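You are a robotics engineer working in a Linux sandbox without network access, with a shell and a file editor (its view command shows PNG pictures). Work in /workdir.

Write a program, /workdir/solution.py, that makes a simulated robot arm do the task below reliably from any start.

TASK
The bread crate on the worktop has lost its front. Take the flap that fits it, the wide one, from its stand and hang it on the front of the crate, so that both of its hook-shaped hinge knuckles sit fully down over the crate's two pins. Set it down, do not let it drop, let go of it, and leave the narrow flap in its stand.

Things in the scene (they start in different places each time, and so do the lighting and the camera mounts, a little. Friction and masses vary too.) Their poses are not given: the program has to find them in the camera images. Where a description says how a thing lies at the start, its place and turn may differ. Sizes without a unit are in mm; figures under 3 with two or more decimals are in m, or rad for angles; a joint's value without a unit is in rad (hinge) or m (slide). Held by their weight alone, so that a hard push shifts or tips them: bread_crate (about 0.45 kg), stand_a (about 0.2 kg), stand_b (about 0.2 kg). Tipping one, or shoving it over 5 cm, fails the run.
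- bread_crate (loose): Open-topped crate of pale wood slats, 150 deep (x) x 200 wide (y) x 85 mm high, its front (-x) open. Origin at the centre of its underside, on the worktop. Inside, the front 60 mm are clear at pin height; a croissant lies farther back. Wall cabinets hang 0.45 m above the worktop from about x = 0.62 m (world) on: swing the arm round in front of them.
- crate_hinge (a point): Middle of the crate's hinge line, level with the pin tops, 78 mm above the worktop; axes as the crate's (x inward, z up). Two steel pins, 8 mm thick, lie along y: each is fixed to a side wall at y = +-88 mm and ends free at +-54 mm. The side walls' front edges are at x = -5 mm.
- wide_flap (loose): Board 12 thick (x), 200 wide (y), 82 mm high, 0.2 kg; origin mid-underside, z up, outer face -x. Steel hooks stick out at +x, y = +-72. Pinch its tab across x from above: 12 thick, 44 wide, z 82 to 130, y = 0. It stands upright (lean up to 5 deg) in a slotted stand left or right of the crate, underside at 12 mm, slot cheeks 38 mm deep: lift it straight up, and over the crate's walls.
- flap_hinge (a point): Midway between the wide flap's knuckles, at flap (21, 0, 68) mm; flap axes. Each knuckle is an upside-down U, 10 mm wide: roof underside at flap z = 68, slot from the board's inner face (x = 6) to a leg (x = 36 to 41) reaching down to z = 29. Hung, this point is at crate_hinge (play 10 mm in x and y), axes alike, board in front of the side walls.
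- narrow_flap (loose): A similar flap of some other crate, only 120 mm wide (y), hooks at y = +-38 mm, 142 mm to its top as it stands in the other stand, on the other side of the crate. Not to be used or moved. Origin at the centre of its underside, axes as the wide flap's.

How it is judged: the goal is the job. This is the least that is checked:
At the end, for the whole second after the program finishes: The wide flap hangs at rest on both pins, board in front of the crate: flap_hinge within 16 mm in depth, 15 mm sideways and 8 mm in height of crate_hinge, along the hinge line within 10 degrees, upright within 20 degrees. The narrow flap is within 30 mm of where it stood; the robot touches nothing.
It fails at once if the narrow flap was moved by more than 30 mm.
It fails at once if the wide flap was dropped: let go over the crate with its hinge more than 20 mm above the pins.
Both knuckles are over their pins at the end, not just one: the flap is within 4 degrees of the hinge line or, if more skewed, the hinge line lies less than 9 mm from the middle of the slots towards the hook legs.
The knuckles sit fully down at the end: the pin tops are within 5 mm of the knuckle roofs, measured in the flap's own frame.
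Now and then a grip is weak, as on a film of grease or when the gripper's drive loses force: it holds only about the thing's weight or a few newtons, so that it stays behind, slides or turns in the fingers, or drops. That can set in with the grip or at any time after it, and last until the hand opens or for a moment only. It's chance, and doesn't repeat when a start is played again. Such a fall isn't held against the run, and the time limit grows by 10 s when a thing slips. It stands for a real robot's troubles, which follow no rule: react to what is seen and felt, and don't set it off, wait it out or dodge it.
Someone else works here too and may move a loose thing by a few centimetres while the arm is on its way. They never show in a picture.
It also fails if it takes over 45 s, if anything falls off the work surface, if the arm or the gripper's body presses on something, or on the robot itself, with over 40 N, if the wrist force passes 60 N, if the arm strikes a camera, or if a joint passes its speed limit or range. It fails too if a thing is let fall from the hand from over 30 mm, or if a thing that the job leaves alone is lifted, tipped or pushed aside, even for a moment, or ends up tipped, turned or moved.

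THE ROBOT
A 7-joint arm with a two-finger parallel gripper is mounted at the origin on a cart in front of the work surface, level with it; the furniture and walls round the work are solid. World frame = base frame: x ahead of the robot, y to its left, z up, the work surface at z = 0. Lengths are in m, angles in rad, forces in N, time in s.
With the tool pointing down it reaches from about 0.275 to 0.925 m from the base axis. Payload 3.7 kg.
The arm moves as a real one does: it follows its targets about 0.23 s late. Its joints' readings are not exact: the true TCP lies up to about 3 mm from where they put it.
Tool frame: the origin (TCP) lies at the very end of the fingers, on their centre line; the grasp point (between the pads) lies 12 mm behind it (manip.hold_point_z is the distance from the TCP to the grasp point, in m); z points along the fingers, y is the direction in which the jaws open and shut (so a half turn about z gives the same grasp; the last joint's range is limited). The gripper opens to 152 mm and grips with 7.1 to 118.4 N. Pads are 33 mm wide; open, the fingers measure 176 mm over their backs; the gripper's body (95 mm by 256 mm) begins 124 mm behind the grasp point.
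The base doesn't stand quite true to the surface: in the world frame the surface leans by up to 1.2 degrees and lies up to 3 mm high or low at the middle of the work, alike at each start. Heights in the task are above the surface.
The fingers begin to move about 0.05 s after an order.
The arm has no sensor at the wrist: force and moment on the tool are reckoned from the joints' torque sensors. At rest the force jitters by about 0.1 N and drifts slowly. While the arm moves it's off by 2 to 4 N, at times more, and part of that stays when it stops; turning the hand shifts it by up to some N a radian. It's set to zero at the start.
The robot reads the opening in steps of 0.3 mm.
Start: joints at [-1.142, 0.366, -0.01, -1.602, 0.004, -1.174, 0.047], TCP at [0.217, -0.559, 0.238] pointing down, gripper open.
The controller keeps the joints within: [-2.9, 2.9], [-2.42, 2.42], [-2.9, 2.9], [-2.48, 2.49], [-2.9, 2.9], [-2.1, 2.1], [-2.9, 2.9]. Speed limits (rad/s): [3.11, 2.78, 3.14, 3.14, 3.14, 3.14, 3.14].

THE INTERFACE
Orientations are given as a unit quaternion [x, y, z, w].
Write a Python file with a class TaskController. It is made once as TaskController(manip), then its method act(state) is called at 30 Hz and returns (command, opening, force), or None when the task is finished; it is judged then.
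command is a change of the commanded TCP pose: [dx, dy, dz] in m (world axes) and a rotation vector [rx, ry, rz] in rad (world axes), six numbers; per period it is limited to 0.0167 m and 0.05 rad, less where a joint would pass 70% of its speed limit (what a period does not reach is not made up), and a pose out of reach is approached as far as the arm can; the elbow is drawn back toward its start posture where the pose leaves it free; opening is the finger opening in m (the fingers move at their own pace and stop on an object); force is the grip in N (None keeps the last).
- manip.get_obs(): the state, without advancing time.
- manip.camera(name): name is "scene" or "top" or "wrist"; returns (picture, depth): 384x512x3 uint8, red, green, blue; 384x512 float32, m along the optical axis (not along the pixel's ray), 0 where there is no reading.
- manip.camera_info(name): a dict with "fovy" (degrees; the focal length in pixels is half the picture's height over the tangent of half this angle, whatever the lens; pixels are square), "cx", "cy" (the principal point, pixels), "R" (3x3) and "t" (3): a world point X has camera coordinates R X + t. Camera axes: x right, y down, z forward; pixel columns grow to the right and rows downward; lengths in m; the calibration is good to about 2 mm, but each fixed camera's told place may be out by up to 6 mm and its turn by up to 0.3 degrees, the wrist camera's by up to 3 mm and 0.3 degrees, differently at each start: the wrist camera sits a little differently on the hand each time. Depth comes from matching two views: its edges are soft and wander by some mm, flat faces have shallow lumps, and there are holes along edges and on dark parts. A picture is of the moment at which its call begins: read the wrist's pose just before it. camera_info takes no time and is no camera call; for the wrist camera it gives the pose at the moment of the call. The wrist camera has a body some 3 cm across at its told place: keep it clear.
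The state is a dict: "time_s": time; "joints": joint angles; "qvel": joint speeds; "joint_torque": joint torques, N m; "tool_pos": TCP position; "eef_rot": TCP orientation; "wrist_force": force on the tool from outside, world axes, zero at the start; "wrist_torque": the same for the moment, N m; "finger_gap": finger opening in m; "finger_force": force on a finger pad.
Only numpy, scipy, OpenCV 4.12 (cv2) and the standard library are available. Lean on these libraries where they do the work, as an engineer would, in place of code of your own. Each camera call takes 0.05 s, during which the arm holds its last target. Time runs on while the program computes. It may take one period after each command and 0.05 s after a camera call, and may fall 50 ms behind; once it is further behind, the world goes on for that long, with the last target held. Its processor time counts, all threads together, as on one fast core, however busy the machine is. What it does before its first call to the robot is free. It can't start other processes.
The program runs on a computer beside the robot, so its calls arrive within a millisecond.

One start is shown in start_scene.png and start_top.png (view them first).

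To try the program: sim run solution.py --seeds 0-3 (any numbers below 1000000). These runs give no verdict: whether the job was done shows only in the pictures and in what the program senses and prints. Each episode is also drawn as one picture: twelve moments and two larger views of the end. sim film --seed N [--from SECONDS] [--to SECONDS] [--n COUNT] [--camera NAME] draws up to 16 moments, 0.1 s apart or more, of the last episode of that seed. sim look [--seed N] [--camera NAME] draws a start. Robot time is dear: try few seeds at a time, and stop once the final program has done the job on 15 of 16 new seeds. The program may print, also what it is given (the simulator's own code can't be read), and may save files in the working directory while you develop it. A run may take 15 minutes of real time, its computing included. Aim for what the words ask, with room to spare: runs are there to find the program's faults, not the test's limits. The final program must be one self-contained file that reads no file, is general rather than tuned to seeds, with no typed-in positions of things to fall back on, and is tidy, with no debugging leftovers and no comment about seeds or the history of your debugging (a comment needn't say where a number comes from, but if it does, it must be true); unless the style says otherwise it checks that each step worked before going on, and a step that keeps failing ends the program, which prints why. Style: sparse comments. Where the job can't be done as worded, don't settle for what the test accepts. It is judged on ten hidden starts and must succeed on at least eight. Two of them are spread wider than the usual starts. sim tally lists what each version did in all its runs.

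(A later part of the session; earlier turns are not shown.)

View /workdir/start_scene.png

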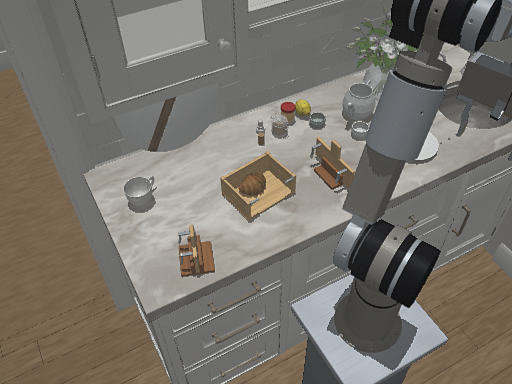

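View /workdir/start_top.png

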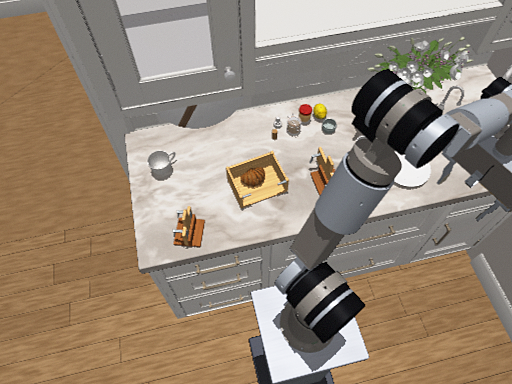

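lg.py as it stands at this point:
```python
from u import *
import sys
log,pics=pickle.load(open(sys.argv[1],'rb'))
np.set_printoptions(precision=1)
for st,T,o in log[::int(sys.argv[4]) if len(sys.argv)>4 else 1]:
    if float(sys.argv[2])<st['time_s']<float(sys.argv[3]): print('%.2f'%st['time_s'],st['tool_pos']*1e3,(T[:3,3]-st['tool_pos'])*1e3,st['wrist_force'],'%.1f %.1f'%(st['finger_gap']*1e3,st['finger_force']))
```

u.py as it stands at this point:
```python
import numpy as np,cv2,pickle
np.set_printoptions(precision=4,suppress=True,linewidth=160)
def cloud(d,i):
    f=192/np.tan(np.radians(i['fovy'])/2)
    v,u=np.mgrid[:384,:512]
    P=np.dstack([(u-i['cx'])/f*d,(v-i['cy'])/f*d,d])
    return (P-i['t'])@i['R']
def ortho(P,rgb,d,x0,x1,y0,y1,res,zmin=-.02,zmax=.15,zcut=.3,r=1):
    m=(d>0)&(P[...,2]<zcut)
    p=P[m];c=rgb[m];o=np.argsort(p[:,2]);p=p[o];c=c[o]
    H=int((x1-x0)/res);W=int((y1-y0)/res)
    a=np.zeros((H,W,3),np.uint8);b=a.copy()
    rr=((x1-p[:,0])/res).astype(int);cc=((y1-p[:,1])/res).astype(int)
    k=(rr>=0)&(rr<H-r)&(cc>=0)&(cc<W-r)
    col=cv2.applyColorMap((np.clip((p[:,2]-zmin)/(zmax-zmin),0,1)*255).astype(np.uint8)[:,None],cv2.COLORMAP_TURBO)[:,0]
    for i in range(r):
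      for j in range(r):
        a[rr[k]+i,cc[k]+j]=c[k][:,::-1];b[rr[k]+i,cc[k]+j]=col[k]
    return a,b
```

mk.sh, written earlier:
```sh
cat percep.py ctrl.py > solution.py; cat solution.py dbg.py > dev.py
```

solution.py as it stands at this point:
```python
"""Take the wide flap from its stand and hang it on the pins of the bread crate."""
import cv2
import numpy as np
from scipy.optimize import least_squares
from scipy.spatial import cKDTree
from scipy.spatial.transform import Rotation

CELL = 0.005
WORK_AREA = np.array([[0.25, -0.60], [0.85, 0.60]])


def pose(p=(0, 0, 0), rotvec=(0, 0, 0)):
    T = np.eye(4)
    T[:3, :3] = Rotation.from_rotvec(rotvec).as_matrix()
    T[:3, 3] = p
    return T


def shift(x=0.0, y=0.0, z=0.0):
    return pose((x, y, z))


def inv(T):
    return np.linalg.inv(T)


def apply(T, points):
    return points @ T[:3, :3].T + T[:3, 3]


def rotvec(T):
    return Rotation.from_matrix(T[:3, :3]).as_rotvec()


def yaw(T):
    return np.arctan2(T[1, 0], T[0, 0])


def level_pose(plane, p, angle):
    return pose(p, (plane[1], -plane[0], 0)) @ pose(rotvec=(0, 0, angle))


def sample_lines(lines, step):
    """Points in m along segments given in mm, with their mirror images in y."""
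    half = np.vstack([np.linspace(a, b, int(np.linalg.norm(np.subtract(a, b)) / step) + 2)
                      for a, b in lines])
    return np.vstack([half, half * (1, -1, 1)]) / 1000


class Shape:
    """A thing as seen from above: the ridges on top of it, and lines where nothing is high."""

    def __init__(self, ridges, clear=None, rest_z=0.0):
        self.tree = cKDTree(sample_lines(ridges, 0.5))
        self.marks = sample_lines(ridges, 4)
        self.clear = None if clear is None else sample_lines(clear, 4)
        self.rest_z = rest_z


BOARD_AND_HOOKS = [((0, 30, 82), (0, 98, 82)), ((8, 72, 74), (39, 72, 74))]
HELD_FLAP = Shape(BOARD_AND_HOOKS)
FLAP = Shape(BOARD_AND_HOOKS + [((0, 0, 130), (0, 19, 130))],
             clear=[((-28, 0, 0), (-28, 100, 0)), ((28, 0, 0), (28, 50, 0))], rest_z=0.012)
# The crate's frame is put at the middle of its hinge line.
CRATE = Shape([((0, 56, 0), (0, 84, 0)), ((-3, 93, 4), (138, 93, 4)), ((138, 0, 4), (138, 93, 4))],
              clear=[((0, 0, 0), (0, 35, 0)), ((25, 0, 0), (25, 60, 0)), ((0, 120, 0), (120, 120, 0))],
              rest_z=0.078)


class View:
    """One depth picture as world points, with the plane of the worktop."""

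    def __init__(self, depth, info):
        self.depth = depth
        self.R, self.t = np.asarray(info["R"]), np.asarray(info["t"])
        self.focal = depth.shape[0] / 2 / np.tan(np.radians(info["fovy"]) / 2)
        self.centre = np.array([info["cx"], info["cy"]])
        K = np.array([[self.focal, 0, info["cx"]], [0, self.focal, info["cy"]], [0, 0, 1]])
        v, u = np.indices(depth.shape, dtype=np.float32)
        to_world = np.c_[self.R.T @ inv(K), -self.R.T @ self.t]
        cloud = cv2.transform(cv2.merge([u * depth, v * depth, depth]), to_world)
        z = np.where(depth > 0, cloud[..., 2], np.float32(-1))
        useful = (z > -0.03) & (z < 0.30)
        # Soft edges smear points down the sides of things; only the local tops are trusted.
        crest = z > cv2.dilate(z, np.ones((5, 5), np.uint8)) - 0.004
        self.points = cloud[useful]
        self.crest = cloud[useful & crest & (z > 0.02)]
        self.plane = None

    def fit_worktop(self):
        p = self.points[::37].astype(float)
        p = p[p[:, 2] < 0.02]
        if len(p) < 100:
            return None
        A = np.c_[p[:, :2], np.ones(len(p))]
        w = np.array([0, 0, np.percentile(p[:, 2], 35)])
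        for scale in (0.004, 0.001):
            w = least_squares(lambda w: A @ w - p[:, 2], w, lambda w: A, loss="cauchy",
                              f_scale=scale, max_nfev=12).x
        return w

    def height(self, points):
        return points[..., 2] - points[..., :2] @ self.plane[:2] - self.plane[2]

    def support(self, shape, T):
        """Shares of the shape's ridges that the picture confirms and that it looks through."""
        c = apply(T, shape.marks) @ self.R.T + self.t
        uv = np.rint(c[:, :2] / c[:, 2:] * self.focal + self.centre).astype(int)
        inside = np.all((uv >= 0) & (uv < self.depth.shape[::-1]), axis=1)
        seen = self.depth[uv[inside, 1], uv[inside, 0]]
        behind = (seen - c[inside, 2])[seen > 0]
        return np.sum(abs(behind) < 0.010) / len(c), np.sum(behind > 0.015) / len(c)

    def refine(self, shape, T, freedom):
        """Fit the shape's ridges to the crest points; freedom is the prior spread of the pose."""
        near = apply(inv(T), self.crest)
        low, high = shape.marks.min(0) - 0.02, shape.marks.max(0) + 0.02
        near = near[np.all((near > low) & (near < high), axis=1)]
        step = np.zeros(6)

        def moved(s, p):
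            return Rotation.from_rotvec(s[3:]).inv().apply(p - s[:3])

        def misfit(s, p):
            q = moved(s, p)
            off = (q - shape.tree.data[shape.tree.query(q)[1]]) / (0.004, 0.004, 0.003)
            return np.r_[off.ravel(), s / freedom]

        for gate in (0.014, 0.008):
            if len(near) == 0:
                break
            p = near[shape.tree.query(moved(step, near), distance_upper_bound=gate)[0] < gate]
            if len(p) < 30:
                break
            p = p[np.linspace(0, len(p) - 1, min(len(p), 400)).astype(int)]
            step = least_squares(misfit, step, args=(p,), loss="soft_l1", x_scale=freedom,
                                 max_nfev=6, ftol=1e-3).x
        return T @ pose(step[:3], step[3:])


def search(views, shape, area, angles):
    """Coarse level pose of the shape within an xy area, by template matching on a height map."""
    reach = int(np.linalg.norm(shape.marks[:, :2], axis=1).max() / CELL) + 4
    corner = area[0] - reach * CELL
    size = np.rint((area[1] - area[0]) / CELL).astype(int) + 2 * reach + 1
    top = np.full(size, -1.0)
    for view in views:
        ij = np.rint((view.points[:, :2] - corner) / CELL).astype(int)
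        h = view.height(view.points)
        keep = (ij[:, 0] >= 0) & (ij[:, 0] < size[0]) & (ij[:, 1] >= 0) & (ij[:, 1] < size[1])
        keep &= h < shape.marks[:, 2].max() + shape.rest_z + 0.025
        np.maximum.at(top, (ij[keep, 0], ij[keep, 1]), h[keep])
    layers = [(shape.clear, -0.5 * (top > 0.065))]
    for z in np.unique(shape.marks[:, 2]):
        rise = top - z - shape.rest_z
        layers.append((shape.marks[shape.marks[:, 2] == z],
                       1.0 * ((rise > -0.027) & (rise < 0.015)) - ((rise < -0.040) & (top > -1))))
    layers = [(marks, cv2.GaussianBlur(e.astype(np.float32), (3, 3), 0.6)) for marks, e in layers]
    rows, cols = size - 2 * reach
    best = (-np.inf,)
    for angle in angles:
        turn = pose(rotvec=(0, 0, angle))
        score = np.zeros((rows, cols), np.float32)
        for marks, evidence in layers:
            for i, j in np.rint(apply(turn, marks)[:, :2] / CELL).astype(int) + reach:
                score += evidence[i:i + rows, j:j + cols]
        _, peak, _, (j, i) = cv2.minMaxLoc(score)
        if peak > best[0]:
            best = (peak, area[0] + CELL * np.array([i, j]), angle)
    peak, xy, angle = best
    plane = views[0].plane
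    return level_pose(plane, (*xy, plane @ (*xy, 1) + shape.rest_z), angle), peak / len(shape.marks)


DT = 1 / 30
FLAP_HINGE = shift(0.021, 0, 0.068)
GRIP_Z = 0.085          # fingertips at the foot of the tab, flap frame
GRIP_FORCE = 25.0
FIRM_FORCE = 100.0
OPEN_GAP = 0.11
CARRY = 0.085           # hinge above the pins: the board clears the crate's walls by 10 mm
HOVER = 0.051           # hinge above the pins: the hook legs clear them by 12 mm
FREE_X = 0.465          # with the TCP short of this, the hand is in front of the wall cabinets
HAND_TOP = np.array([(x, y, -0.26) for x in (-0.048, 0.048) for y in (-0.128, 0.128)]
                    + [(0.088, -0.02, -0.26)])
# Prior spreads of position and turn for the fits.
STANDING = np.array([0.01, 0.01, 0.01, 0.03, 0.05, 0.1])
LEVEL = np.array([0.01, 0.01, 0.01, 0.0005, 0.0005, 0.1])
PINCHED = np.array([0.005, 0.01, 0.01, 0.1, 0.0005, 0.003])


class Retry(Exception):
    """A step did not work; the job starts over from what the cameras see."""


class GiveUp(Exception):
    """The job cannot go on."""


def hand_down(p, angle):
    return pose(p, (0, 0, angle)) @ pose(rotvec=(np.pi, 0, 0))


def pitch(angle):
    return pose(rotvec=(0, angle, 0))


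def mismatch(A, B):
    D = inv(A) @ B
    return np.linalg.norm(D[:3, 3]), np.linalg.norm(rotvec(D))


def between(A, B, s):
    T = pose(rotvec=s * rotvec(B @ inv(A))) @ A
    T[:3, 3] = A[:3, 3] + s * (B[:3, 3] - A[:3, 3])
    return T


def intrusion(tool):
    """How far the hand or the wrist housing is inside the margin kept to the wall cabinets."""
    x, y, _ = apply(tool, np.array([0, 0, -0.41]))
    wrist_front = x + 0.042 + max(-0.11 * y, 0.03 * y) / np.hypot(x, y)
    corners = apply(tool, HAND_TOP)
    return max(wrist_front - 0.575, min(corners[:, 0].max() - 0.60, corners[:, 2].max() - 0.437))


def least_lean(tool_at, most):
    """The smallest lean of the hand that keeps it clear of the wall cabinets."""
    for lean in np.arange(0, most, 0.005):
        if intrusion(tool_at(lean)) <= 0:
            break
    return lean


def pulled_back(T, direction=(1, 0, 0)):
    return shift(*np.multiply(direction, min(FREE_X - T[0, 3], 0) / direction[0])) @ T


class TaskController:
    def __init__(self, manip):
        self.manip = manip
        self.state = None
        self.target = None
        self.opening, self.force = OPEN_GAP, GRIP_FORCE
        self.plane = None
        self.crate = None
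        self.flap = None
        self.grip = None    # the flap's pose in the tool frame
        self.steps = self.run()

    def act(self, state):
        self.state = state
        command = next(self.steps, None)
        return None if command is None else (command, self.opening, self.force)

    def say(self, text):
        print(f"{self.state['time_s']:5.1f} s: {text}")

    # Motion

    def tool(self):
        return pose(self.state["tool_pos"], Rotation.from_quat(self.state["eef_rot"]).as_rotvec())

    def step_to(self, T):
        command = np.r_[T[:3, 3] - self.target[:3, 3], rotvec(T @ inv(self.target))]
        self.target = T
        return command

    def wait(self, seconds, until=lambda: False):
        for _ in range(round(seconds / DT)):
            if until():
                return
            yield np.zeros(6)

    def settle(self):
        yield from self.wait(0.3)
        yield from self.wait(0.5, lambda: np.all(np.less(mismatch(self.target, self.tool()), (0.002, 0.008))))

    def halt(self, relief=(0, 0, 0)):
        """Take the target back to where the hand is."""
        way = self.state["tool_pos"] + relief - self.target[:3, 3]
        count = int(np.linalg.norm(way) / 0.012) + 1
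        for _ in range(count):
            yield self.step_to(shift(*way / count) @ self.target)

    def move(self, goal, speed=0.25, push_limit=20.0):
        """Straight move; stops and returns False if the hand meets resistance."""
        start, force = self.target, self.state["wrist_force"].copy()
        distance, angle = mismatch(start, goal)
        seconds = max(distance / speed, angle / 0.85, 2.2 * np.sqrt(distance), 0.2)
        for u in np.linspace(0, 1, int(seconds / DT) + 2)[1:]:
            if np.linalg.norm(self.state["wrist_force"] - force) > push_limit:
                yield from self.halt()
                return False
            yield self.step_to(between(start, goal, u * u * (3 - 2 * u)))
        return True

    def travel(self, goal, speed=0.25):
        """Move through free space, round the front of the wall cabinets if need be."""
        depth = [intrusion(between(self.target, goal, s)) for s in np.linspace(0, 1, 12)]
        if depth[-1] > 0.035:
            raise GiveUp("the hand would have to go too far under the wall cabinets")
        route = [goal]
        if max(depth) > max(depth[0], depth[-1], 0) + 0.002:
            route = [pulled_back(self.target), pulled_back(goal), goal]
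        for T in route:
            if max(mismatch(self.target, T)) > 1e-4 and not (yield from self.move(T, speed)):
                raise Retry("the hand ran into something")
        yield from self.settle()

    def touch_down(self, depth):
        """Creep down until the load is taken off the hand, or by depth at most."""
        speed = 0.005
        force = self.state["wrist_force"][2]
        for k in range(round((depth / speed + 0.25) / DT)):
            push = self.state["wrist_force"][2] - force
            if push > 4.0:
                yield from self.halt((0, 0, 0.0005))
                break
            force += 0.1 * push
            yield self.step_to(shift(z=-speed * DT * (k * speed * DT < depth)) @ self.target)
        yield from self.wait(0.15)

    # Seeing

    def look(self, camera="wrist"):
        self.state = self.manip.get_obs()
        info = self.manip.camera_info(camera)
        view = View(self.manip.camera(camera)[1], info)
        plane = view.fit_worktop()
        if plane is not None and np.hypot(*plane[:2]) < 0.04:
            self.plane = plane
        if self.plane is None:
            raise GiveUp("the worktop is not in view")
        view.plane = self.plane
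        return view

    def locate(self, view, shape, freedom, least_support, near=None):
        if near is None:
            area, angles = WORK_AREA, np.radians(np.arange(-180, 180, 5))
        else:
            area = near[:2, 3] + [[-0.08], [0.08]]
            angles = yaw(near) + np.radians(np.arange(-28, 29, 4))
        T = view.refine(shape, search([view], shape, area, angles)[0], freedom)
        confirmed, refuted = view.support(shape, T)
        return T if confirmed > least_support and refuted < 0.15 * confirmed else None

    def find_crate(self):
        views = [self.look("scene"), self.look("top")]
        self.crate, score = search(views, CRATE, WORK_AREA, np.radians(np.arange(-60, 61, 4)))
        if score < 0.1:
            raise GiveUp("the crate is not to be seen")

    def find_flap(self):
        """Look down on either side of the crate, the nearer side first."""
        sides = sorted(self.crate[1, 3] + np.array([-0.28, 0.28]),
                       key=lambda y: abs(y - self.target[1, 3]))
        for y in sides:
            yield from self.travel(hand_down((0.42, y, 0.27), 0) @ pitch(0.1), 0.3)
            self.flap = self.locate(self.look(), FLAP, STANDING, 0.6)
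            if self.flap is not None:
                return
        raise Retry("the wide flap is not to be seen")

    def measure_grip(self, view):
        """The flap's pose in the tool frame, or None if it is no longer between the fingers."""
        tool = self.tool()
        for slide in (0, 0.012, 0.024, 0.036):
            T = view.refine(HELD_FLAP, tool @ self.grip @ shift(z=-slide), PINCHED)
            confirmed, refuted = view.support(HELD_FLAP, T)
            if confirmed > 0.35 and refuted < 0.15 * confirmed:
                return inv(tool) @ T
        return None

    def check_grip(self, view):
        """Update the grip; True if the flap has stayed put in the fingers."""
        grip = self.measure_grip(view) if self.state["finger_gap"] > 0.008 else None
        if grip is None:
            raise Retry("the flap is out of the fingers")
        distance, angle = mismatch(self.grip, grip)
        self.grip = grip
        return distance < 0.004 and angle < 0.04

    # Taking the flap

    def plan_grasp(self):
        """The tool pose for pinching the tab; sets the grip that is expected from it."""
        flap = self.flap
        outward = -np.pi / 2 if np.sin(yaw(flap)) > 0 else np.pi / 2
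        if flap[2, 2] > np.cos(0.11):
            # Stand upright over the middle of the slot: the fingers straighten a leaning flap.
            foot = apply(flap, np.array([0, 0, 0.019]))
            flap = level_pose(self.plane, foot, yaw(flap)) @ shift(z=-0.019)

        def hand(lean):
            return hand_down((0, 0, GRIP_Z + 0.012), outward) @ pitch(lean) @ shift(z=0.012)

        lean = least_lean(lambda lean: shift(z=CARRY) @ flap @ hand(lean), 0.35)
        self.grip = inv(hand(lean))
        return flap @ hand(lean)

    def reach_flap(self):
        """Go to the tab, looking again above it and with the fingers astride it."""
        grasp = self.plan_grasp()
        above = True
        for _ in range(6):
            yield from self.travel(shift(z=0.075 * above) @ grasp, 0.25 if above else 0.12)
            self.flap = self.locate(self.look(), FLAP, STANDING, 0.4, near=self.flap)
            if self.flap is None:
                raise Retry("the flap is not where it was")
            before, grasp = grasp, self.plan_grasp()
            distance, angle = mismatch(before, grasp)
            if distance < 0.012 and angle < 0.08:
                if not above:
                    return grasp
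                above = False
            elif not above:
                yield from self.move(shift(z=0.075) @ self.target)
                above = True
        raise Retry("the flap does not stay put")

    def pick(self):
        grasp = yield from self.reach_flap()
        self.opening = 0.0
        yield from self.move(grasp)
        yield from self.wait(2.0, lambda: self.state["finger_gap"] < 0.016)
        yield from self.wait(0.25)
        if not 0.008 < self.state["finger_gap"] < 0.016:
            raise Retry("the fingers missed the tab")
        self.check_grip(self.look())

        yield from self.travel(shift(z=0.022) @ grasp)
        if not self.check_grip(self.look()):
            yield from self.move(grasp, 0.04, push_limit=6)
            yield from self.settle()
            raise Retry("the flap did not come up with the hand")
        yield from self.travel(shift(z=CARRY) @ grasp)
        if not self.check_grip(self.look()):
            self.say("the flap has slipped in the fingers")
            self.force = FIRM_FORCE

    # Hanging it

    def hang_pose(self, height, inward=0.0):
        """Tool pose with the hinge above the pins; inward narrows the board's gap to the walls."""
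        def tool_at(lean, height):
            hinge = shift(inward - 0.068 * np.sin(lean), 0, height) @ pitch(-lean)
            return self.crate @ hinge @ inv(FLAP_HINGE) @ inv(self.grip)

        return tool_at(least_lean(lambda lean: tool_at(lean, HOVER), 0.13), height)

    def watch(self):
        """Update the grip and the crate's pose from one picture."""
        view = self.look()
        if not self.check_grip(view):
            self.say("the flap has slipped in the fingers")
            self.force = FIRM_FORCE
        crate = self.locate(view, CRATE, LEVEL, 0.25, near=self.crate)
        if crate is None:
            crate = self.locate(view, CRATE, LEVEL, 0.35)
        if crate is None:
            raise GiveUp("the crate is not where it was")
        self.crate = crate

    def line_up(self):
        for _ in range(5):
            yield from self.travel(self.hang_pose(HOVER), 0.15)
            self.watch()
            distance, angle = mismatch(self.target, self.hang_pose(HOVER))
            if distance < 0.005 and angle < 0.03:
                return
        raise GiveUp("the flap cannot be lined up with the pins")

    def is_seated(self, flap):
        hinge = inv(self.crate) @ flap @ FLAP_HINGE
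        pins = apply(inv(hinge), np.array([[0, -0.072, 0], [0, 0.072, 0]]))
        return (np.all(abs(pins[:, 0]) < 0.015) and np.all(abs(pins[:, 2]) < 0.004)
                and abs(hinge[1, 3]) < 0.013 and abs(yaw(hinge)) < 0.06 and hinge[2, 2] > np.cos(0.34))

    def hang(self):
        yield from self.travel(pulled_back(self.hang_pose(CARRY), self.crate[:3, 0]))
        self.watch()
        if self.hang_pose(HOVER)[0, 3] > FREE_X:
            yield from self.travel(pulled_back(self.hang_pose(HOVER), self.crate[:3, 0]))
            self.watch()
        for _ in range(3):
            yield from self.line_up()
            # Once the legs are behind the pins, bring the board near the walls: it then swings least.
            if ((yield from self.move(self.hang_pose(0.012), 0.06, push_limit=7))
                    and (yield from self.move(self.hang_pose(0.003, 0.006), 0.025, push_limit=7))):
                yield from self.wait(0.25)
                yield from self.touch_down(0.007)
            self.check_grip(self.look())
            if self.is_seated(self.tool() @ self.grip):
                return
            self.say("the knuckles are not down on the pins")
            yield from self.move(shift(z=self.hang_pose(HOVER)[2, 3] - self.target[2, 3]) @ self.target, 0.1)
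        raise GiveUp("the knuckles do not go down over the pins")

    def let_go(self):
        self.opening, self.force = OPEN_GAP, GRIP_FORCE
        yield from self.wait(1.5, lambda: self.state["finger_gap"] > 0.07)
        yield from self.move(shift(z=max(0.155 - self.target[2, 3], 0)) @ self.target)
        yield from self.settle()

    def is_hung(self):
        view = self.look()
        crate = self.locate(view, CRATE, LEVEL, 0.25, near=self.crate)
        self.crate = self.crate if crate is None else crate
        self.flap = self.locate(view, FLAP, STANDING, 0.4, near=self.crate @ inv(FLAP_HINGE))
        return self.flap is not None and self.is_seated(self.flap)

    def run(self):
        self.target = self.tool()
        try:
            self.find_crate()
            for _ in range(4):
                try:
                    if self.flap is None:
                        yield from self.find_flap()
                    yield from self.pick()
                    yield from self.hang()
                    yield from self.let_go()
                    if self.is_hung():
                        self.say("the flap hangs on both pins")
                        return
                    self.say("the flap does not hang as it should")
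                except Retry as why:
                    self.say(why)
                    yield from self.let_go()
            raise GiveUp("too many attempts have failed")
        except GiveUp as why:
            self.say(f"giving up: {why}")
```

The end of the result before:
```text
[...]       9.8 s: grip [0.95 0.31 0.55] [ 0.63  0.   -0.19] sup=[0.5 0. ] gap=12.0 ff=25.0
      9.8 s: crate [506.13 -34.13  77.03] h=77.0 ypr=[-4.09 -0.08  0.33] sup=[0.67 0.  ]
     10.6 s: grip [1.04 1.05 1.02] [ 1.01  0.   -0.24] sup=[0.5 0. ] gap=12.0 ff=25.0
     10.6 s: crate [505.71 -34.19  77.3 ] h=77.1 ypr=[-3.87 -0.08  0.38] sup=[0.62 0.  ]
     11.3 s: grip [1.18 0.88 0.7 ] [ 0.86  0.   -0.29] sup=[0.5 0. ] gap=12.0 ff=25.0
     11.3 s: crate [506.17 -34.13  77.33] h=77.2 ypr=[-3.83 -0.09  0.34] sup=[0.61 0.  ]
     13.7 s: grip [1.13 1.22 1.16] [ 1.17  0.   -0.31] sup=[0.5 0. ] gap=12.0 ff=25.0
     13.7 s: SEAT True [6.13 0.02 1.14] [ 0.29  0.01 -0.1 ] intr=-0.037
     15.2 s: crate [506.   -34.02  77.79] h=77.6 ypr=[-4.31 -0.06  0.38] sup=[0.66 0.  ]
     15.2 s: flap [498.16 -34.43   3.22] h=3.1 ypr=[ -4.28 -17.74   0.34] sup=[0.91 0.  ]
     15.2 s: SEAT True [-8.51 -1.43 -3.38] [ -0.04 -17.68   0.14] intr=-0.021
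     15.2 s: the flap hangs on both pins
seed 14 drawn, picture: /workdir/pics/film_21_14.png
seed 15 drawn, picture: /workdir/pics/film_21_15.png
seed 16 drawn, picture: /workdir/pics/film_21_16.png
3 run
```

```bash
cd /workdir; python3 lg.py d/r_1768481.pkl 14.2 17.1 2; python3 -c "
from u import *
np.set_printoptions(precision=2)
log,p=pickle.load(open('d/r_1907832.pkl','rb'))
for st,T,o in log[210:315:4]: print('%.2f'%st['time_s'],st['joints'],st['qvel'],st['tool_pos']*1e3)
"
```

View /workdir/pics/film_18_4.png

```text
14.26 [550.2 -52.  145.5] [ 0.5 -0.9 -6.5] [-1.5 -1.2 -1.2] 12.0 25.0
14.32 [550.4 -51.7 145.3] [  0.4  -1.3 -11.1] [-1.8 -1.4 -1.4] 12.0 25.0
14.39 [550.6 -51.2 144.8] [  0.3  -1.7 -16.2] [-0.4 -0.7 -0.9] 12.0 25.0
14.46 [552.5 -51.8 143.6] [ -1.5  -1.1 -20.7] [-0.6 -1.1  0.7] 12.0 25.0
14.53 [555.3 -52.4 140.7] [ -4.3  -0.5 -23.4] [0.7 0.  0.5] 12.0 25.0
14.59 [554.9 -52.7 135.5] [ -3.8  -0.2 -23. ] [-0.  1.  0.] 12.0 25.0
14.66 [553.4 -52.8 129.3] [ -2.3  -0.1 -20.6] [-0.4 -0.6  0.2] 12.0 25.0
14.72 [552.4 -53.  123.4] [ -1.2   0.1 -16.7] [-0.9 -1.9 -0.7] 12.0 25.0
14.79 [551.8 -53.1 118.1] [ -0.5   0.2 -11.8] [ 1.5 -0.7 -0.2] 12.0 25.0
14.86 [551.4 -53.2 113.8] [ 0.4  0.2 -8.7] [-0.4 -1.4 -1.3] 12.0 25.0
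14.93 [551.2 -53.3 110.8] [ 1.6  0.1 -7.5] [-1.8 -1.5  0.9] 12.0 25.0
14.99 [551.4 -53.3 108.9] [ 2.6 -0.  -7.6] [-0.2 -2.  -0.5] 12.0 25.0
15.06 [552.1 -53.5 107.4] [ 3.  -0.1 -8.1] [-0.1 -0.8  0.2] 12.0 25.0
15.12 [552.9 -53.6 105.7] [ 3.  -0.1 -8. ] [-0.4 -0.3 -0.6] 12.0 25.0
15.19 [553.8 -53.7 103.9] [ 2.5 -0.1 -6.8] [-0.9 -0.5 -1.1] 12.0 25.0
15.26 [554.6 -53.9 102.1] [ 1.6  0.1 -4.9] [-1.3 -0.5 -0.7] 12.0 25.0
15.32 [555.2 -54.  100.4] [ 1.1  0.2 -3.2] [-0.6 -0.2 -1.3] 12.0 25.0
15.39 [555.6 -54.1  99.2] [ 0.7  0.3 -2. ] [ 0.7 -0.5 -0.1] 12.0 25.0
15.46 [555.9 -54.2  98.6] [ 0.4  0.4 -1.4] [ 1.2 -0.3  0.2] 12.0 25.0
15.53 [556.1 -54.2  98.3] [ 0.2  0.4 -1.4] [ 0.4 -0.7  0.9] 12.0 25.0
15.59 [556.2 -54.3  98. ] [ 0.1  0.5 -1.5] [ 0.3 -0.9  0.5] 12.0 25.0
15.66 [556.3 -54.2  97.8] [ 0.   0.4 -1.6] [ 0.9 -0.8  0.3] 12.0 25.0
15.72 [556.3 -54.2  97.5] [-0.   0.4 -1.7] [ 0.9 -1.  -0.4] 12.0 25.0
15.79 [556.3 -54.2  97.3] [-0.   0.5 -1.8] [ 0.4 -1.4 -0.5] 12.0 25.0
15.86 [556.4 -54.2  97. ] [-0.1  0.4 -1.9] [ 0.3 -0.7 -0.3] 12.0 25.0
15.93 [556.4 -54.3  96.8] [-0.1  0.5 -2. ] [ 0.2 -1.  -0.6] 12.0 25.0
15.99 [556.4 -54.2  96.5] [-0.1  0.5 -2. ] [-0.2 -0.8  0.5] 12.0 25.0
16.06 [556.4 -54.3  96.3] [-0.2  0.5 -2.1] [ 0.  -0.8 -0.1] 12.0 25.0
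16.12 [556.5 -54.3  96. ] [-0.2  0.5 -2.2] [-0.1 -0.4 -0.1] 12.0 25.0
16.19 [556.5 -54.2  95.8] [-0.2  0.5 -2.3] [-0.  -0.4 -0.1] 12.0 25.0
16.26 [556.5 -54.2  95.5] [-0.2  0.4 -2.3] [ 0.5 -0.6 -0.5] 12.0 25.0
16.32 [556.6 -54.2  95.3] [-0.3  0.5 -2.5] [ 0.2 -0.8 -0. ] 12.0 25.0
16.39 [556.6 -54.2  95.1] [-0.3  0.4 -2.5] [-0.4 -0.3 -0.4] 12.0 25.0
16.46 [556.6 -54.3  94.7] [0.  0.  0.5] [-3.3  0.7  9.4] 12.0 25.0
16.52 [556.6 -54.3  94.4] [ 0.  -0.   0.7] [-6.   1.1 18. ] 12.0 25.0
16.59 [556.7 -54.4  94.4] [-0.1  0.1  0.8] [-6.   1.1 18.7] 12.0 25.0
16.71 [556.9 -54.5  94.3] [-0.2  0.2  0.8] [-6.2  1.8 22.3] 12.0 25.0
16.77 [556.9 -54.6  94.2] [-0.3  0.4  1. ] [-1.2 -1.1  2.3] 16.7 0.3
16.84 [557.  -54.7  94.2] [-0.4  0.5  1. ] [ 0.7 -1.9  3. ] 29.3 0.1
16.91 [557.1 -54.9  94.1] [-0.5  0.6  1. ] [ 0.7 -2.2  2.2] 43.7 0.2
16.98 [557.1 -54.9  94.1] [-0.5  0.7  1.1] [-0.5 -2.5  2. ] 58.6 0.2
17.04 [557.2 -55.   94. ] [-0.6  0.7  1.7] [-0.1 -2.2  2.1] 73.5 0.0
7.47 [-0.41  0.32 -0.03 -1.84  0.04 -0.81 -0.11] [-0.   -0.17 -0.06 -0.26  0.07  0.06 -0.14] [ 537.97 -271.03  180.42]
7.61 [-0.42  0.29 -0.04 -1.88  0.05 -0.8  -0.14] [-0.08 -0.22 -0.09 -0.32  0.07  0.1  -0.19] [ 517.63 -268.61  179.45]
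7.74 [-0.43  0.26 -0.05 -1.92  0.06 -0.79 -0.16] [-0.09 -0.2  -0.09 -0.28  0.06  0.08 -0.19] [ 494.41 -270.09  179.49]
7.88 [-0.44  0.24 -0.06 -1.95  0.07 -0.78 -0.18] [-0.05 -0.12 -0.06 -0.16  0.03  0.04 -0.1 ] [ 476.49 -271.55  179.56]
8.01 [-0.44  0.23 -0.07 -1.97  0.07 -0.78 -0.18] [ 0.01 -0.04 -0.05 -0.09 -0.    0.05  0.21] [ 468.3  -271.9   178.96]
8.14 [-0.42  0.22 -0.07 -1.98  0.07 -0.77 -0.13] [ 0.22 -0.05 -0.09 -0.11 -0.01  0.06  0.63] [ 464.83 -267.3   177.66]
8.28 [-0.38  0.21 -0.09 -2.    0.05 -0.76 -0.01] [ 0.41 -0.08 -0.13 -0.14 -0.18  0.08  1.08] [ 463.74 -255.93  177.07]
8.41 [-0.32  0.2  -0.11 -2.01  0.02 -0.75  0.16] [ 0.56 -0.08 -0.16 -0.15 -0.26  0.06  1.48] [ 463.45 -239.06  176.83]
8.54 [-0.24  0.19 -0.13 -2.03 -0.02 -0.74  0.38] [ 0.66 -0.06 -0.16 -0.14 -0.31  0.01  1.78] [ 463.46 -217.6   176.5 ]
8.68 [-0.14  0.19 -0.15 -2.05 -0.06 -0.74  0.63] [ 0.7  -0.03 -0.14 -0.1  -0.32 -0.    1.95] [ 464.69 -193.25  176.29]
8.81 [-0.05  0.19 -0.17 -2.06 -0.1  -0.75  0.89] [ 0.69 -0.   -0.11 -0.04 -0.27 -0.14  1.97] [ 467.42 -167.04  176.3 ]
8.94 [ 0.04  0.19 -0.18 -2.06 -0.13 -0.77  1.15] [ 0.63 -0.   -0.09 -0.   -0.19 -0.19  1.87] [ 467.67 -139.9   177.28]
9.07 [ 0.12  0.19 -0.19 -2.06 -0.15 -0.8   1.38] [ 0.54  0.06 -0.06 -0.   -0.1  -0.22  1.67] [ 464.42 -113.58  177.04]
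9.21 [ 0.18  0.2  -0.2  -2.05 -0.16 -0.83  1.59] [ 0.43  0.09 -0.04  0.1  -0.03 -0.21  1.4 ] [461.57 -90.24 175.31]
9.34 [ 0.23  0.21 -0.2  -2.04 -0.16 -0.86  1.75] [ 0.32  0.09 -0.02  0.1   0.   -0.19  1.08] [461.88 -70.64 174.95]
9.47 [ 0.27  0.22 -0.2  -2.03 -0.16 -0.88  1.87] [ 0.2   0.06 -0.01  0.08 -0.   -0.13  0.71] [462.08 -56.67 174.92]
9.61 [ 0.29  0.23 -0.2  -2.02 -0.16 -0.89  1.94] [ 0.09  0.03 -0.    0.04  0.   -0.06  0.34] [462.26 -48.67 174.96]
9.74 [ 0.29  0.23 -0.2  -2.01 -0.16 -0.9   1.97] [ 0.04  0.03  0.    0.05 -0.   -0.05  0.14] [462.37 -45.48 175.3 ]
9.88 [ 0.3   0.24 -0.2  -2.01 -0.16 -0.9   1.98] [ 0.02  0.03  0.    0.03 -0.   -0.02  0.05] [463.51 -43.67 175.12]
10.01 [ 0.3   0.24 -0.2  -2.01 -0.16 -0.91  1.99] [ 0.01  0.01 -0.    0.01 -0.   -0.01  0.02] [463.83 -42.8  174.7 ]
10.14 [ 0.3   0.24 -0.21 -2.01 -0.16 -0.91  1.99] [-0.    0.   -0.    0.   -0.02 -0.01  0.01] [464.03 -43.23 174.74]
10.28 [ 0.3   0.24 -0.2  -2.01 -0.16 -0.91  1.99] [-0.   -0.    0.03 -0.   -0.01 -0.    0.01] [464.5  -42.38 174.84]
10.46 [ 0.3   0.24 -0.2  -2.01 -0.16 -0.91  1.99] [-0.    0.    0.01 -0.   -0.    0.   -0.  ] [465.01 -40.75 174.7 ]
10.59 [ 0.3   0.24 -0.2  -2.01 -0.16 -0.91  1.99] [-0.03  0.07  0.01  0.   -0.    0.13 -0.1 ] [465.84 -39.95 172.81]
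10.72 [ 0.29  0.26 -0.19 -2.01 -0.16 -0.88  1.97] [-0.1   0.13  0.02 -0.12  0.    0.22 -0.14] [470.08 -41.92 163.82]
10.86 [ 0.28  0.27 -0.19 -2.03 -0.16 -0.85  1.95] [-0.09  0.1   0.01 -0.09  0.    0.15 -0.1 ] [467.08 -47.28 151.04]
10.99 [ 0.27  0.28 -0.19 -2.04 -0.16 -0.84  1.94] [-0.04  0.03  0.01 -0.03  0.02  0.06 -0.04] [465.63 -49.11 144.56]
```

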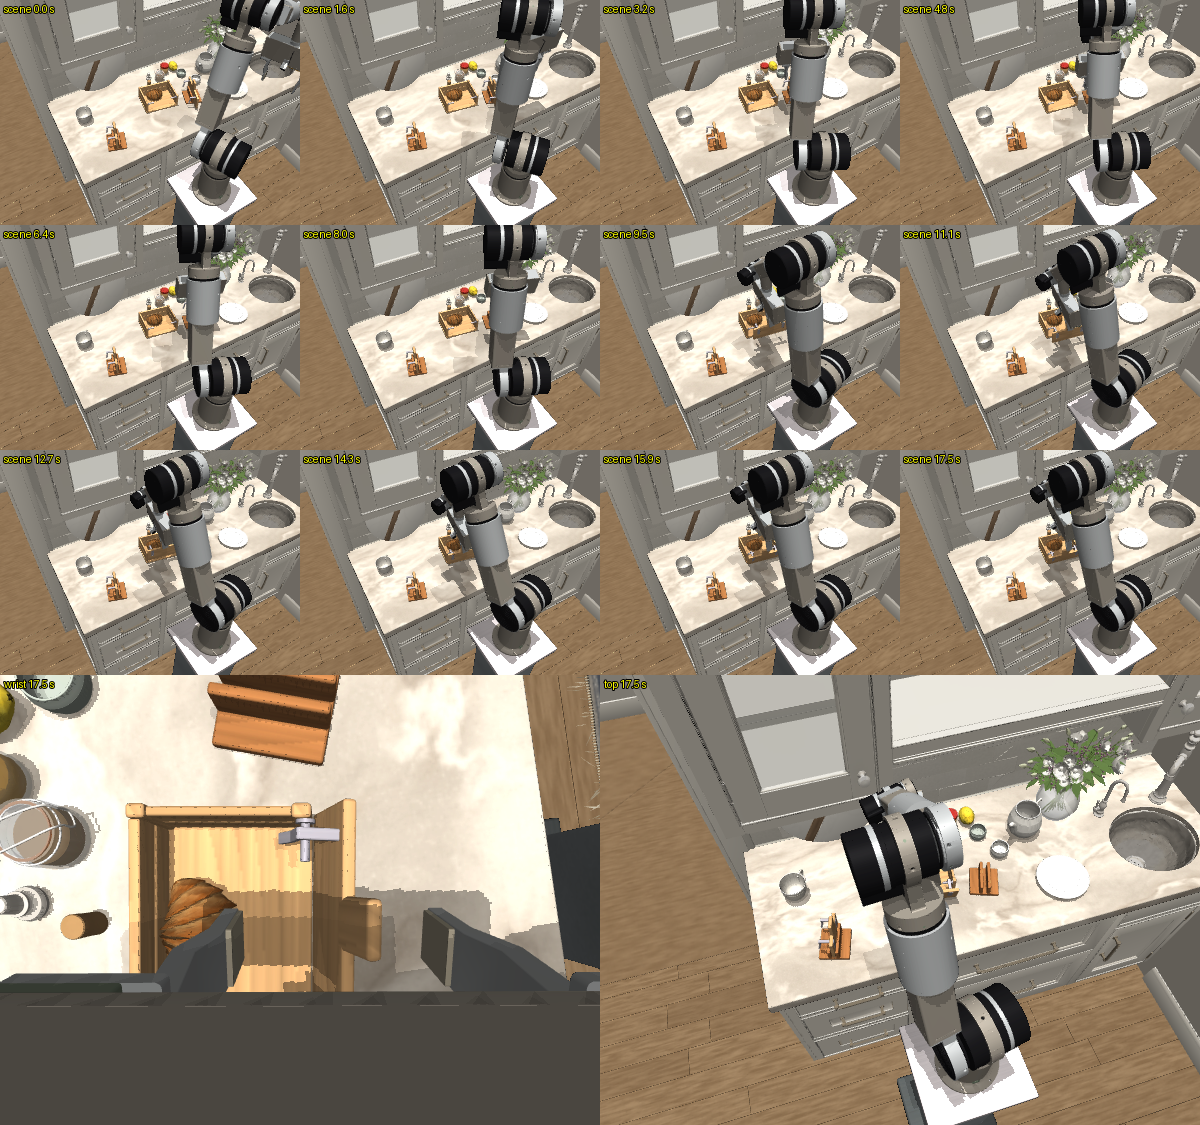

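```bash
cd /workdir; python3 - <<'E'
s=open('ctrl.py').read()
s=s.replace("""        seconds = max(distance / speed, angle / 0.85, 2.2 * np.sqrt(distance), 0.2)
""","""        swing = abs(np.arctan2(*goal[1::-1, 3]) - np.arctan2(*start[1::-1, 3]))
        seconds = max(distance / speed, angle / 0.85, (angle + swing) / 1.15,
                      2.2 * np.sqrt(distance), 0.2)
""")
s=s.replace("self.halt((0, 0, 0.0005))","self.halt((0, 0, 0.0012))")
open('ctrl.py','w').write(s)
E
sh mk.sh; python3 - <<'E'
s=open('dev.py').read()
s=s.replace("0.003, 0.006)","0.003, 0.008)").replace("""    def let_go(self):
""","""    def let_go(self):
        for g in np.arange(0.012,0.03,0.0004):
            self.opening=g
            yield np.zeros(6)
""")
open('exp.py','w').write(s)
E
sim run exp.py --seeds 20-22 | grep -v " crate "
```

```text
seed 20: ran (20.87 s, 0.17 s of it while the program computed)
  peaks (forces smoothed over 0.04 s; joint_speed as a share of its limit): {'wrist_N': 20.75, 'joint_speed': 0.34}
  printed:
    d/r_1838333.pkl
      1.9 s: flap none
      4.3 s: flap [469.8  318.22  13.25] h=11.5 ypr=[108.89  -0.44  -0.35] sup=[0.76 0.  ]
      6.0 s: flap [467.69 320.4   13.89] h=11.7 ypr=[108.08  -0.31  -0.29] sup=[0.87 0.  ]
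      7.2 s: flap [468.03 320.29  14.31] h=11.9 ypr=[108.41  -0.1   -0.21] sup=[0.57 0.  ]
      8.0 s: grip [ 0.74 -0.09 -0.08] [-0.07  0.   -0.04] sup=[0.5 0. ] gap=12.0 ff=25.0
      8.7 s: grip [ 0.69 -0.22 -0.13] [-0.08 -0.   -0.09] sup=[0.5 0. ] gap=12.0 ff=25.0
      9.6 s: grip [ 0.76 -0.06 -0.01] [ 0.08 -0.   -0.15] sup=[0.5 0. ] gap=12.0 ff=25.0
     12.4 s: grip [ 0.78 -0.42 -0.2 ] [-0.18 -0.   -0.22] sup=[0.5 0. ] gap=12.0 ff=25.0
     13.3 s: grip [ 0.88 -0.45 -0.28] [-0.17  0.   -0.24] sup=[0.5 0. ] gap=12.0 ff=25.0
     14.1 s: grip [ 0.63 -0.55 -0.27] [-0.26  0.   -0.27] sup=[0.5 0. ] gap=12.0 ff=25.0
     16.7 s: grip [ 1.11 -0.79 -0.11] [-0.27 -0.   -0.28] sup=[0.5 0. ] gap=12.0 ff=25.0
     16.7 s: SEAT True [ 9.93 -1.03  0.32] [-0.12 -0.09  0.  ] intr=-0.001
     19.5 s: flap [522.48 -86.98   2.44] h=2.8 ypr=[ -0.23 -17.6    0.43] sup=[0.9 0. ]
     19.5 s: SEAT True [-8.08 -2.37 -3.4 ] [ -0.2  -17.38  -0.7 ] intr=-0.001
     19.5 s: the flap hangs on both pins
seed 21: ran (19.69 s, 0.21 s of it while the program computed)
  peaks (forces smoothed over 0.04 s; joint_speed as a share of its limit): {'wrist_N': 21.18, 'joint_speed': 0.35}
  printed:
    d/r_1667005.pkl
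      1.9 s: flap none
      4.4 s: flap [488.13 315.4   16.69] h=10.6 ypr=[70.78 -0.12 -0.2 ] sup=[0.94 0.  ]
      6.0 s: flap [488.63 318.21  16.42] h=10.7 ypr=[70.46 -0.16 -0.37] sup=[0.84 0.01]
      7.1 s: flap [488.28 320.41  15.98] h=10.7 ypr=[70.29 -0.51 -0.32] sup=[0.56 0.  ]
      8.0 s: grip [ 0.39 -0.92  0.43] [-0.29 -0.   -0.08] sup=[0.48 0.  ] gap=12.0 ff=25.0
      8.6 s: grip [ 0.4  -0.41  0.81] [ 0.05 -0.   -0.11] sup=[0.5 0. ] gap=12.0 ff=25.0
      9.6 s: grip [ 0.75 -0.36  0.9 ] [ 0.12 -0.   -0.16] sup=[0.5 0. ] gap=12.0 ff=25.0
     11.7 s: grip [ 0.81 -0.84  0.43] [-0.27 -0.   -0.2 ] sup=[0.5 0. ] gap=12.0 ff=25.0
     12.6 s: grip [ 1.02 -0.62  0.7 ] [-0.07 -0.   -0.28] sup=[0.5 0. ] gap=12.0 ff=25.0
     15.2 s: grip [ 0.68 -0.63  0.6 ] [-0.04 -0.   -0.31] sup=[0.5 0. ] gap=12.0 ff=25.0
     15.2 s: SEAT True [ 8.24 -0.6  -0.17] [-0.04 -0.01 -0.03] intr=-0.075
     18.3 s: flap [450.11 -55.64   4.68] h=1.8 ypr=[ -9.49 -17.05   0.11] sup=[0.87 0.01]
     18.3 s: SEAT True [-7.22 -5.05 -3.7 ] [ -0.03 -17.13   0.77] intr=-0.021
     18.3 s: the flap hangs on both pins
seed 22: ran (19.86 s, 0.17 s of it while the program computed)
  peaks (forces smoothed over 0.04 s; joint_speed as a share of its limit): {'wrist_N': 23.91, 'joint_speed': 0.34}
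  printed:
    d/r_1736444.pkl
      1.9 s: flap none
      4.2 s: flap [455.82 336.64  14.16] h=10.5 ypr=[89.51 -1.08 -0.43] sup=[0.96 0.  ]
      6.0 s: flap [455.3  339.5   14.29] h=10.9 ypr=[89.    0.08 -0.64] sup=[0.82 0.01]
      7.3 s: flap [455.38 339.32  13.78] h=10.7 ypr=[89.3   0.13 -0.83] sup=[0.57 0.01]
      8.1 s: grip [ 0.  -0.2 -0.2] [-0.26 -0.   -0.02] sup=[0.5 0. ] gap=12.0 ff=24.9
      8.8 s: grip [0.08 0.34 0.17] [-0.01 -0.   -0.05] sup=[0.5 0. ] gap=12.0 ff=24.9
      9.7 s: grip [ 0.19  0.18 -0.02] [-0.11 -0.   -0.07] sup=[0.5 0. ] gap=12.0 ff=24.9
     12.1 s: grip [ 0.28  0.13 -0.04] [-0.17 -0.   -0.09] sup=[0.5 0. ] gap=12.0 ff=24.9
     12.9 s: grip [ 0.49 -0.15 -0.11] [-0.22 -0.   -0.16] sup=[0.5 0. ] gap=12.0 ff=24.9
     15.5 s: grip [0.47 0.32 0.51] [ 0.09 -0.   -0.16] sup=[0.48 0.  ] gap=12.0 ff=25.0
     15.5 s: SEAT True [ 7.94 -0.57  0.24] [ 0.23  0.1  -0.01] intr=-0.058
     18.4 s: flap [ 456.54 -106.36    2.36] h=2.1 ypr=[  2.99 -17.51   0.21] sup=[0.91 0.  ]
     18.4 s: SEAT True [-6.93 -3.79 -3.39] [  0.02 -17.44  -0.02] intr=-0.022
     18.4 s: the flap hangs on both pins
seed 20 drawn, picture: /workdir/pics/film_24_20.png
seed 21 drawn, picture: /workdir/pics/film_24_21.png
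seed 22 drawn, picture: /workdir/pics/film_24_22.png
3 run
```

```bash
cd /workdir; python3 - <<'E'
s=open('ctrl.py').read()
s=s.replace('''    def hang_pose(self, height, inward=0.0):
        """Tool pose with the hinge above the pins; inward narrows the board's gap to the walls."""
''','''    def hang_pose(self, height):
        """Tool pose with the hinge above the pins; a leaning board keeps its gap to the walls."""
''').replace("shift(inward - 0.068 * np.sin(lean)","shift(-0.001 - 0.05 * np.sin(lean)")
a=s.index("            # Once the legs");b=s.index("                yield from self.wait(0.25)\n                yield from self.touch")
s=s[:a]+"            if (yield from self.move(self.hang_pose(0.003), 0.05, push_limit=7)):\n"+s[b:]
open('ctrl.py','w').write(s)
E
sh mk.sh; sim run dev.py --seeds 30-37 > o.txt; grep -Ev " (crate|grip|flap) (\[|none)" o.txt
```

```text
seed 30: ran (17.93 s, 0.22 s of it while the program computed)
  peaks (forces smoothed over 0.04 s; joint_speed as a share of its limit): {'wrist_N': 16.02, 'joint_speed': 0.35}
  printed:
    d/r_1672476.pkl
     15.1 s: SEAT True [-0.75 -0.43 -0.03] [-0.02  0.06 -0.03] intr=-0.072
     16.5 s: SEAT True [-7.45 -3.63 -3.25] [ -0.06 -17.52   0.25] intr=-0.022
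     16.5 s: the flap hangs on both pins
seed 31: ran (17.0 s, 0.15 s of it while the program computed)
  peaks (forces smoothed over 0.04 s; joint_speed as a share of its limit): {'wrist_N': 9.79, 'joint_speed': 0.51}
  printed:
    d/r_1803731.pkl
     14.2 s: SEAT True [-0.74 -0.58 -0.06] [ 0.04  0.01 -0.01] intr=-0.059
     15.6 s: SEAT True [-7.31 -2.9  -3.74] [ -0.15 -17.11   0.06] intr=-0.020
     15.6 s: the flap hangs on both pins
seed 32: ran (19.02 s, 0.19 s of it while the program computed)
  peaks (forces smoothed over 0.04 s; joint_speed as a share of its limit): {'wrist_N': 12.43, 'joint_speed': 0.35}
  printed:
    d/r_1902137.pkl
     16.4 s: SEAT True [-0.53 -0.67  0.65] [ 0.21 -0.31 -0.03] intr=0.000
     17.6 s: SEAT True [-8.36 -2.52 -3.65] [ -0.06 -17.07  -0.09] intr=0.000
     17.6 s: the flap hangs on both pins
seed 33: ran (16.2 s, 0.07 s of it while the program computed)
  peaks (forces smoothed over 0.04 s; joint_speed as a share of its limit): {'wrist_N': 8.46, 'joint_speed': 0.58}
  printed:
    d/r_1773517.pkl
     13.6 s: SEAT True [-0.66 -0.56 -0.07] [-0.22 -0.01 -0.11] intr=-0.076
     14.8 s: SEAT True [-7.9  -3.21 -3.54] [ -0.08 -17.11   0.03] intr=-0.019
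     14.8 s: the flap hangs on both pins
seed 34: ran (17.71 s, 0.19 s of it while the program computed)
  peaks (forces smoothed over 0.04 s; joint_speed as a share of its limit): {'wrist_N': 9.88, 'joint_speed': 0.37}
  printed:
    d/r_1808381.pkl
     14.8 s: SEAT True [-0.53 -0.45  0.31] [ 0.06  0.01 -0.08] intr=-0.082
     16.3 s: SEAT True [-7.57 -2.   -3.12] [ -0.08 -17.59  -0.57] intr=-0.071
     16.3 s: the flap hangs on both pins
seed 35: ran (18.01 s, 0.19 s of it while the program computed)
  peaks (forces smoothed over 0.04 s; joint_speed as a share of its limit): {'wrist_N': 15.05, 'joint_speed': 0.35}
  printed:
    d/r_1776958.pkl
     15.1 s: SEAT True [-0.86 -0.65 -0.12] [ 0.06  0.03 -0.06] intr=-0.077
     16.6 s: SEAT True [-7.33 -2.59 -3.38] [ -0.14 -17.53   0.11] intr=-0.029
     16.6 s: the flap hangs on both pins
seed 36: ran (16.71 s, 0.12 s of it while the program computed)
  peaks (forces smoothed over 0.04 s; joint_speed as a share of its limit): {'wrist_N': 10.94, 'joint_speed': 0.58}
  printed:
    d/r_1791840.pkl
     14.0 s: SEAT True [-0.87 -0.85  0.31] [-0.1   0.   -0.02] intr=-0.053
     15.3 s: SEAT True [-7.88 -5.66 -3.2 ] [  0.01 -17.66   0.35] intr=-0.013
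     15.3 s: the flap hangs on both pins
seed 37: ran (29.88 s, 0.22 s of it while the program computed)
  peaks (forces smoothed over 0.04 s; joint_speed as a share of its limit): {'wrist_N': 45.74, 'joint_speed': 0.59}
  printed:
    d/r_1860499.pkl
     10.9 s: the hand ran into something
     14.3 s: the flap is not where it was
     27.2 s: SEAT True [-0.63 -0.94  0.26] [-0.02 -0.   -0.07] intr=-0.084
     28.5 s: SEAT True [-7.37 -4.02 -3.16] [ -0.15 -18.14   0.24] intr=-0.028
     28.5 s: the flap hangs on both pins
seed 30 drawn, picture: /workdir/pics/film_32_30.png
seed 31 drawn, picture: /workdir/pics/film_32_31.png
seed 32 drawn, picture: /workdir/pics/film_32_32.png
seed 33 drawn, picture: /workdir/pics/film_32_33.png
seed 34 drawn, picture: /workdir/pics/film_32_34.png
seed 35 drawn, picture: /workdir/pics/film_32_35.png
seed 36 drawn, picture: /workdir/pics/film_32_36.png
seed 37 drawn, picture: /workdir/pics/film_32_37.png
8 run
```

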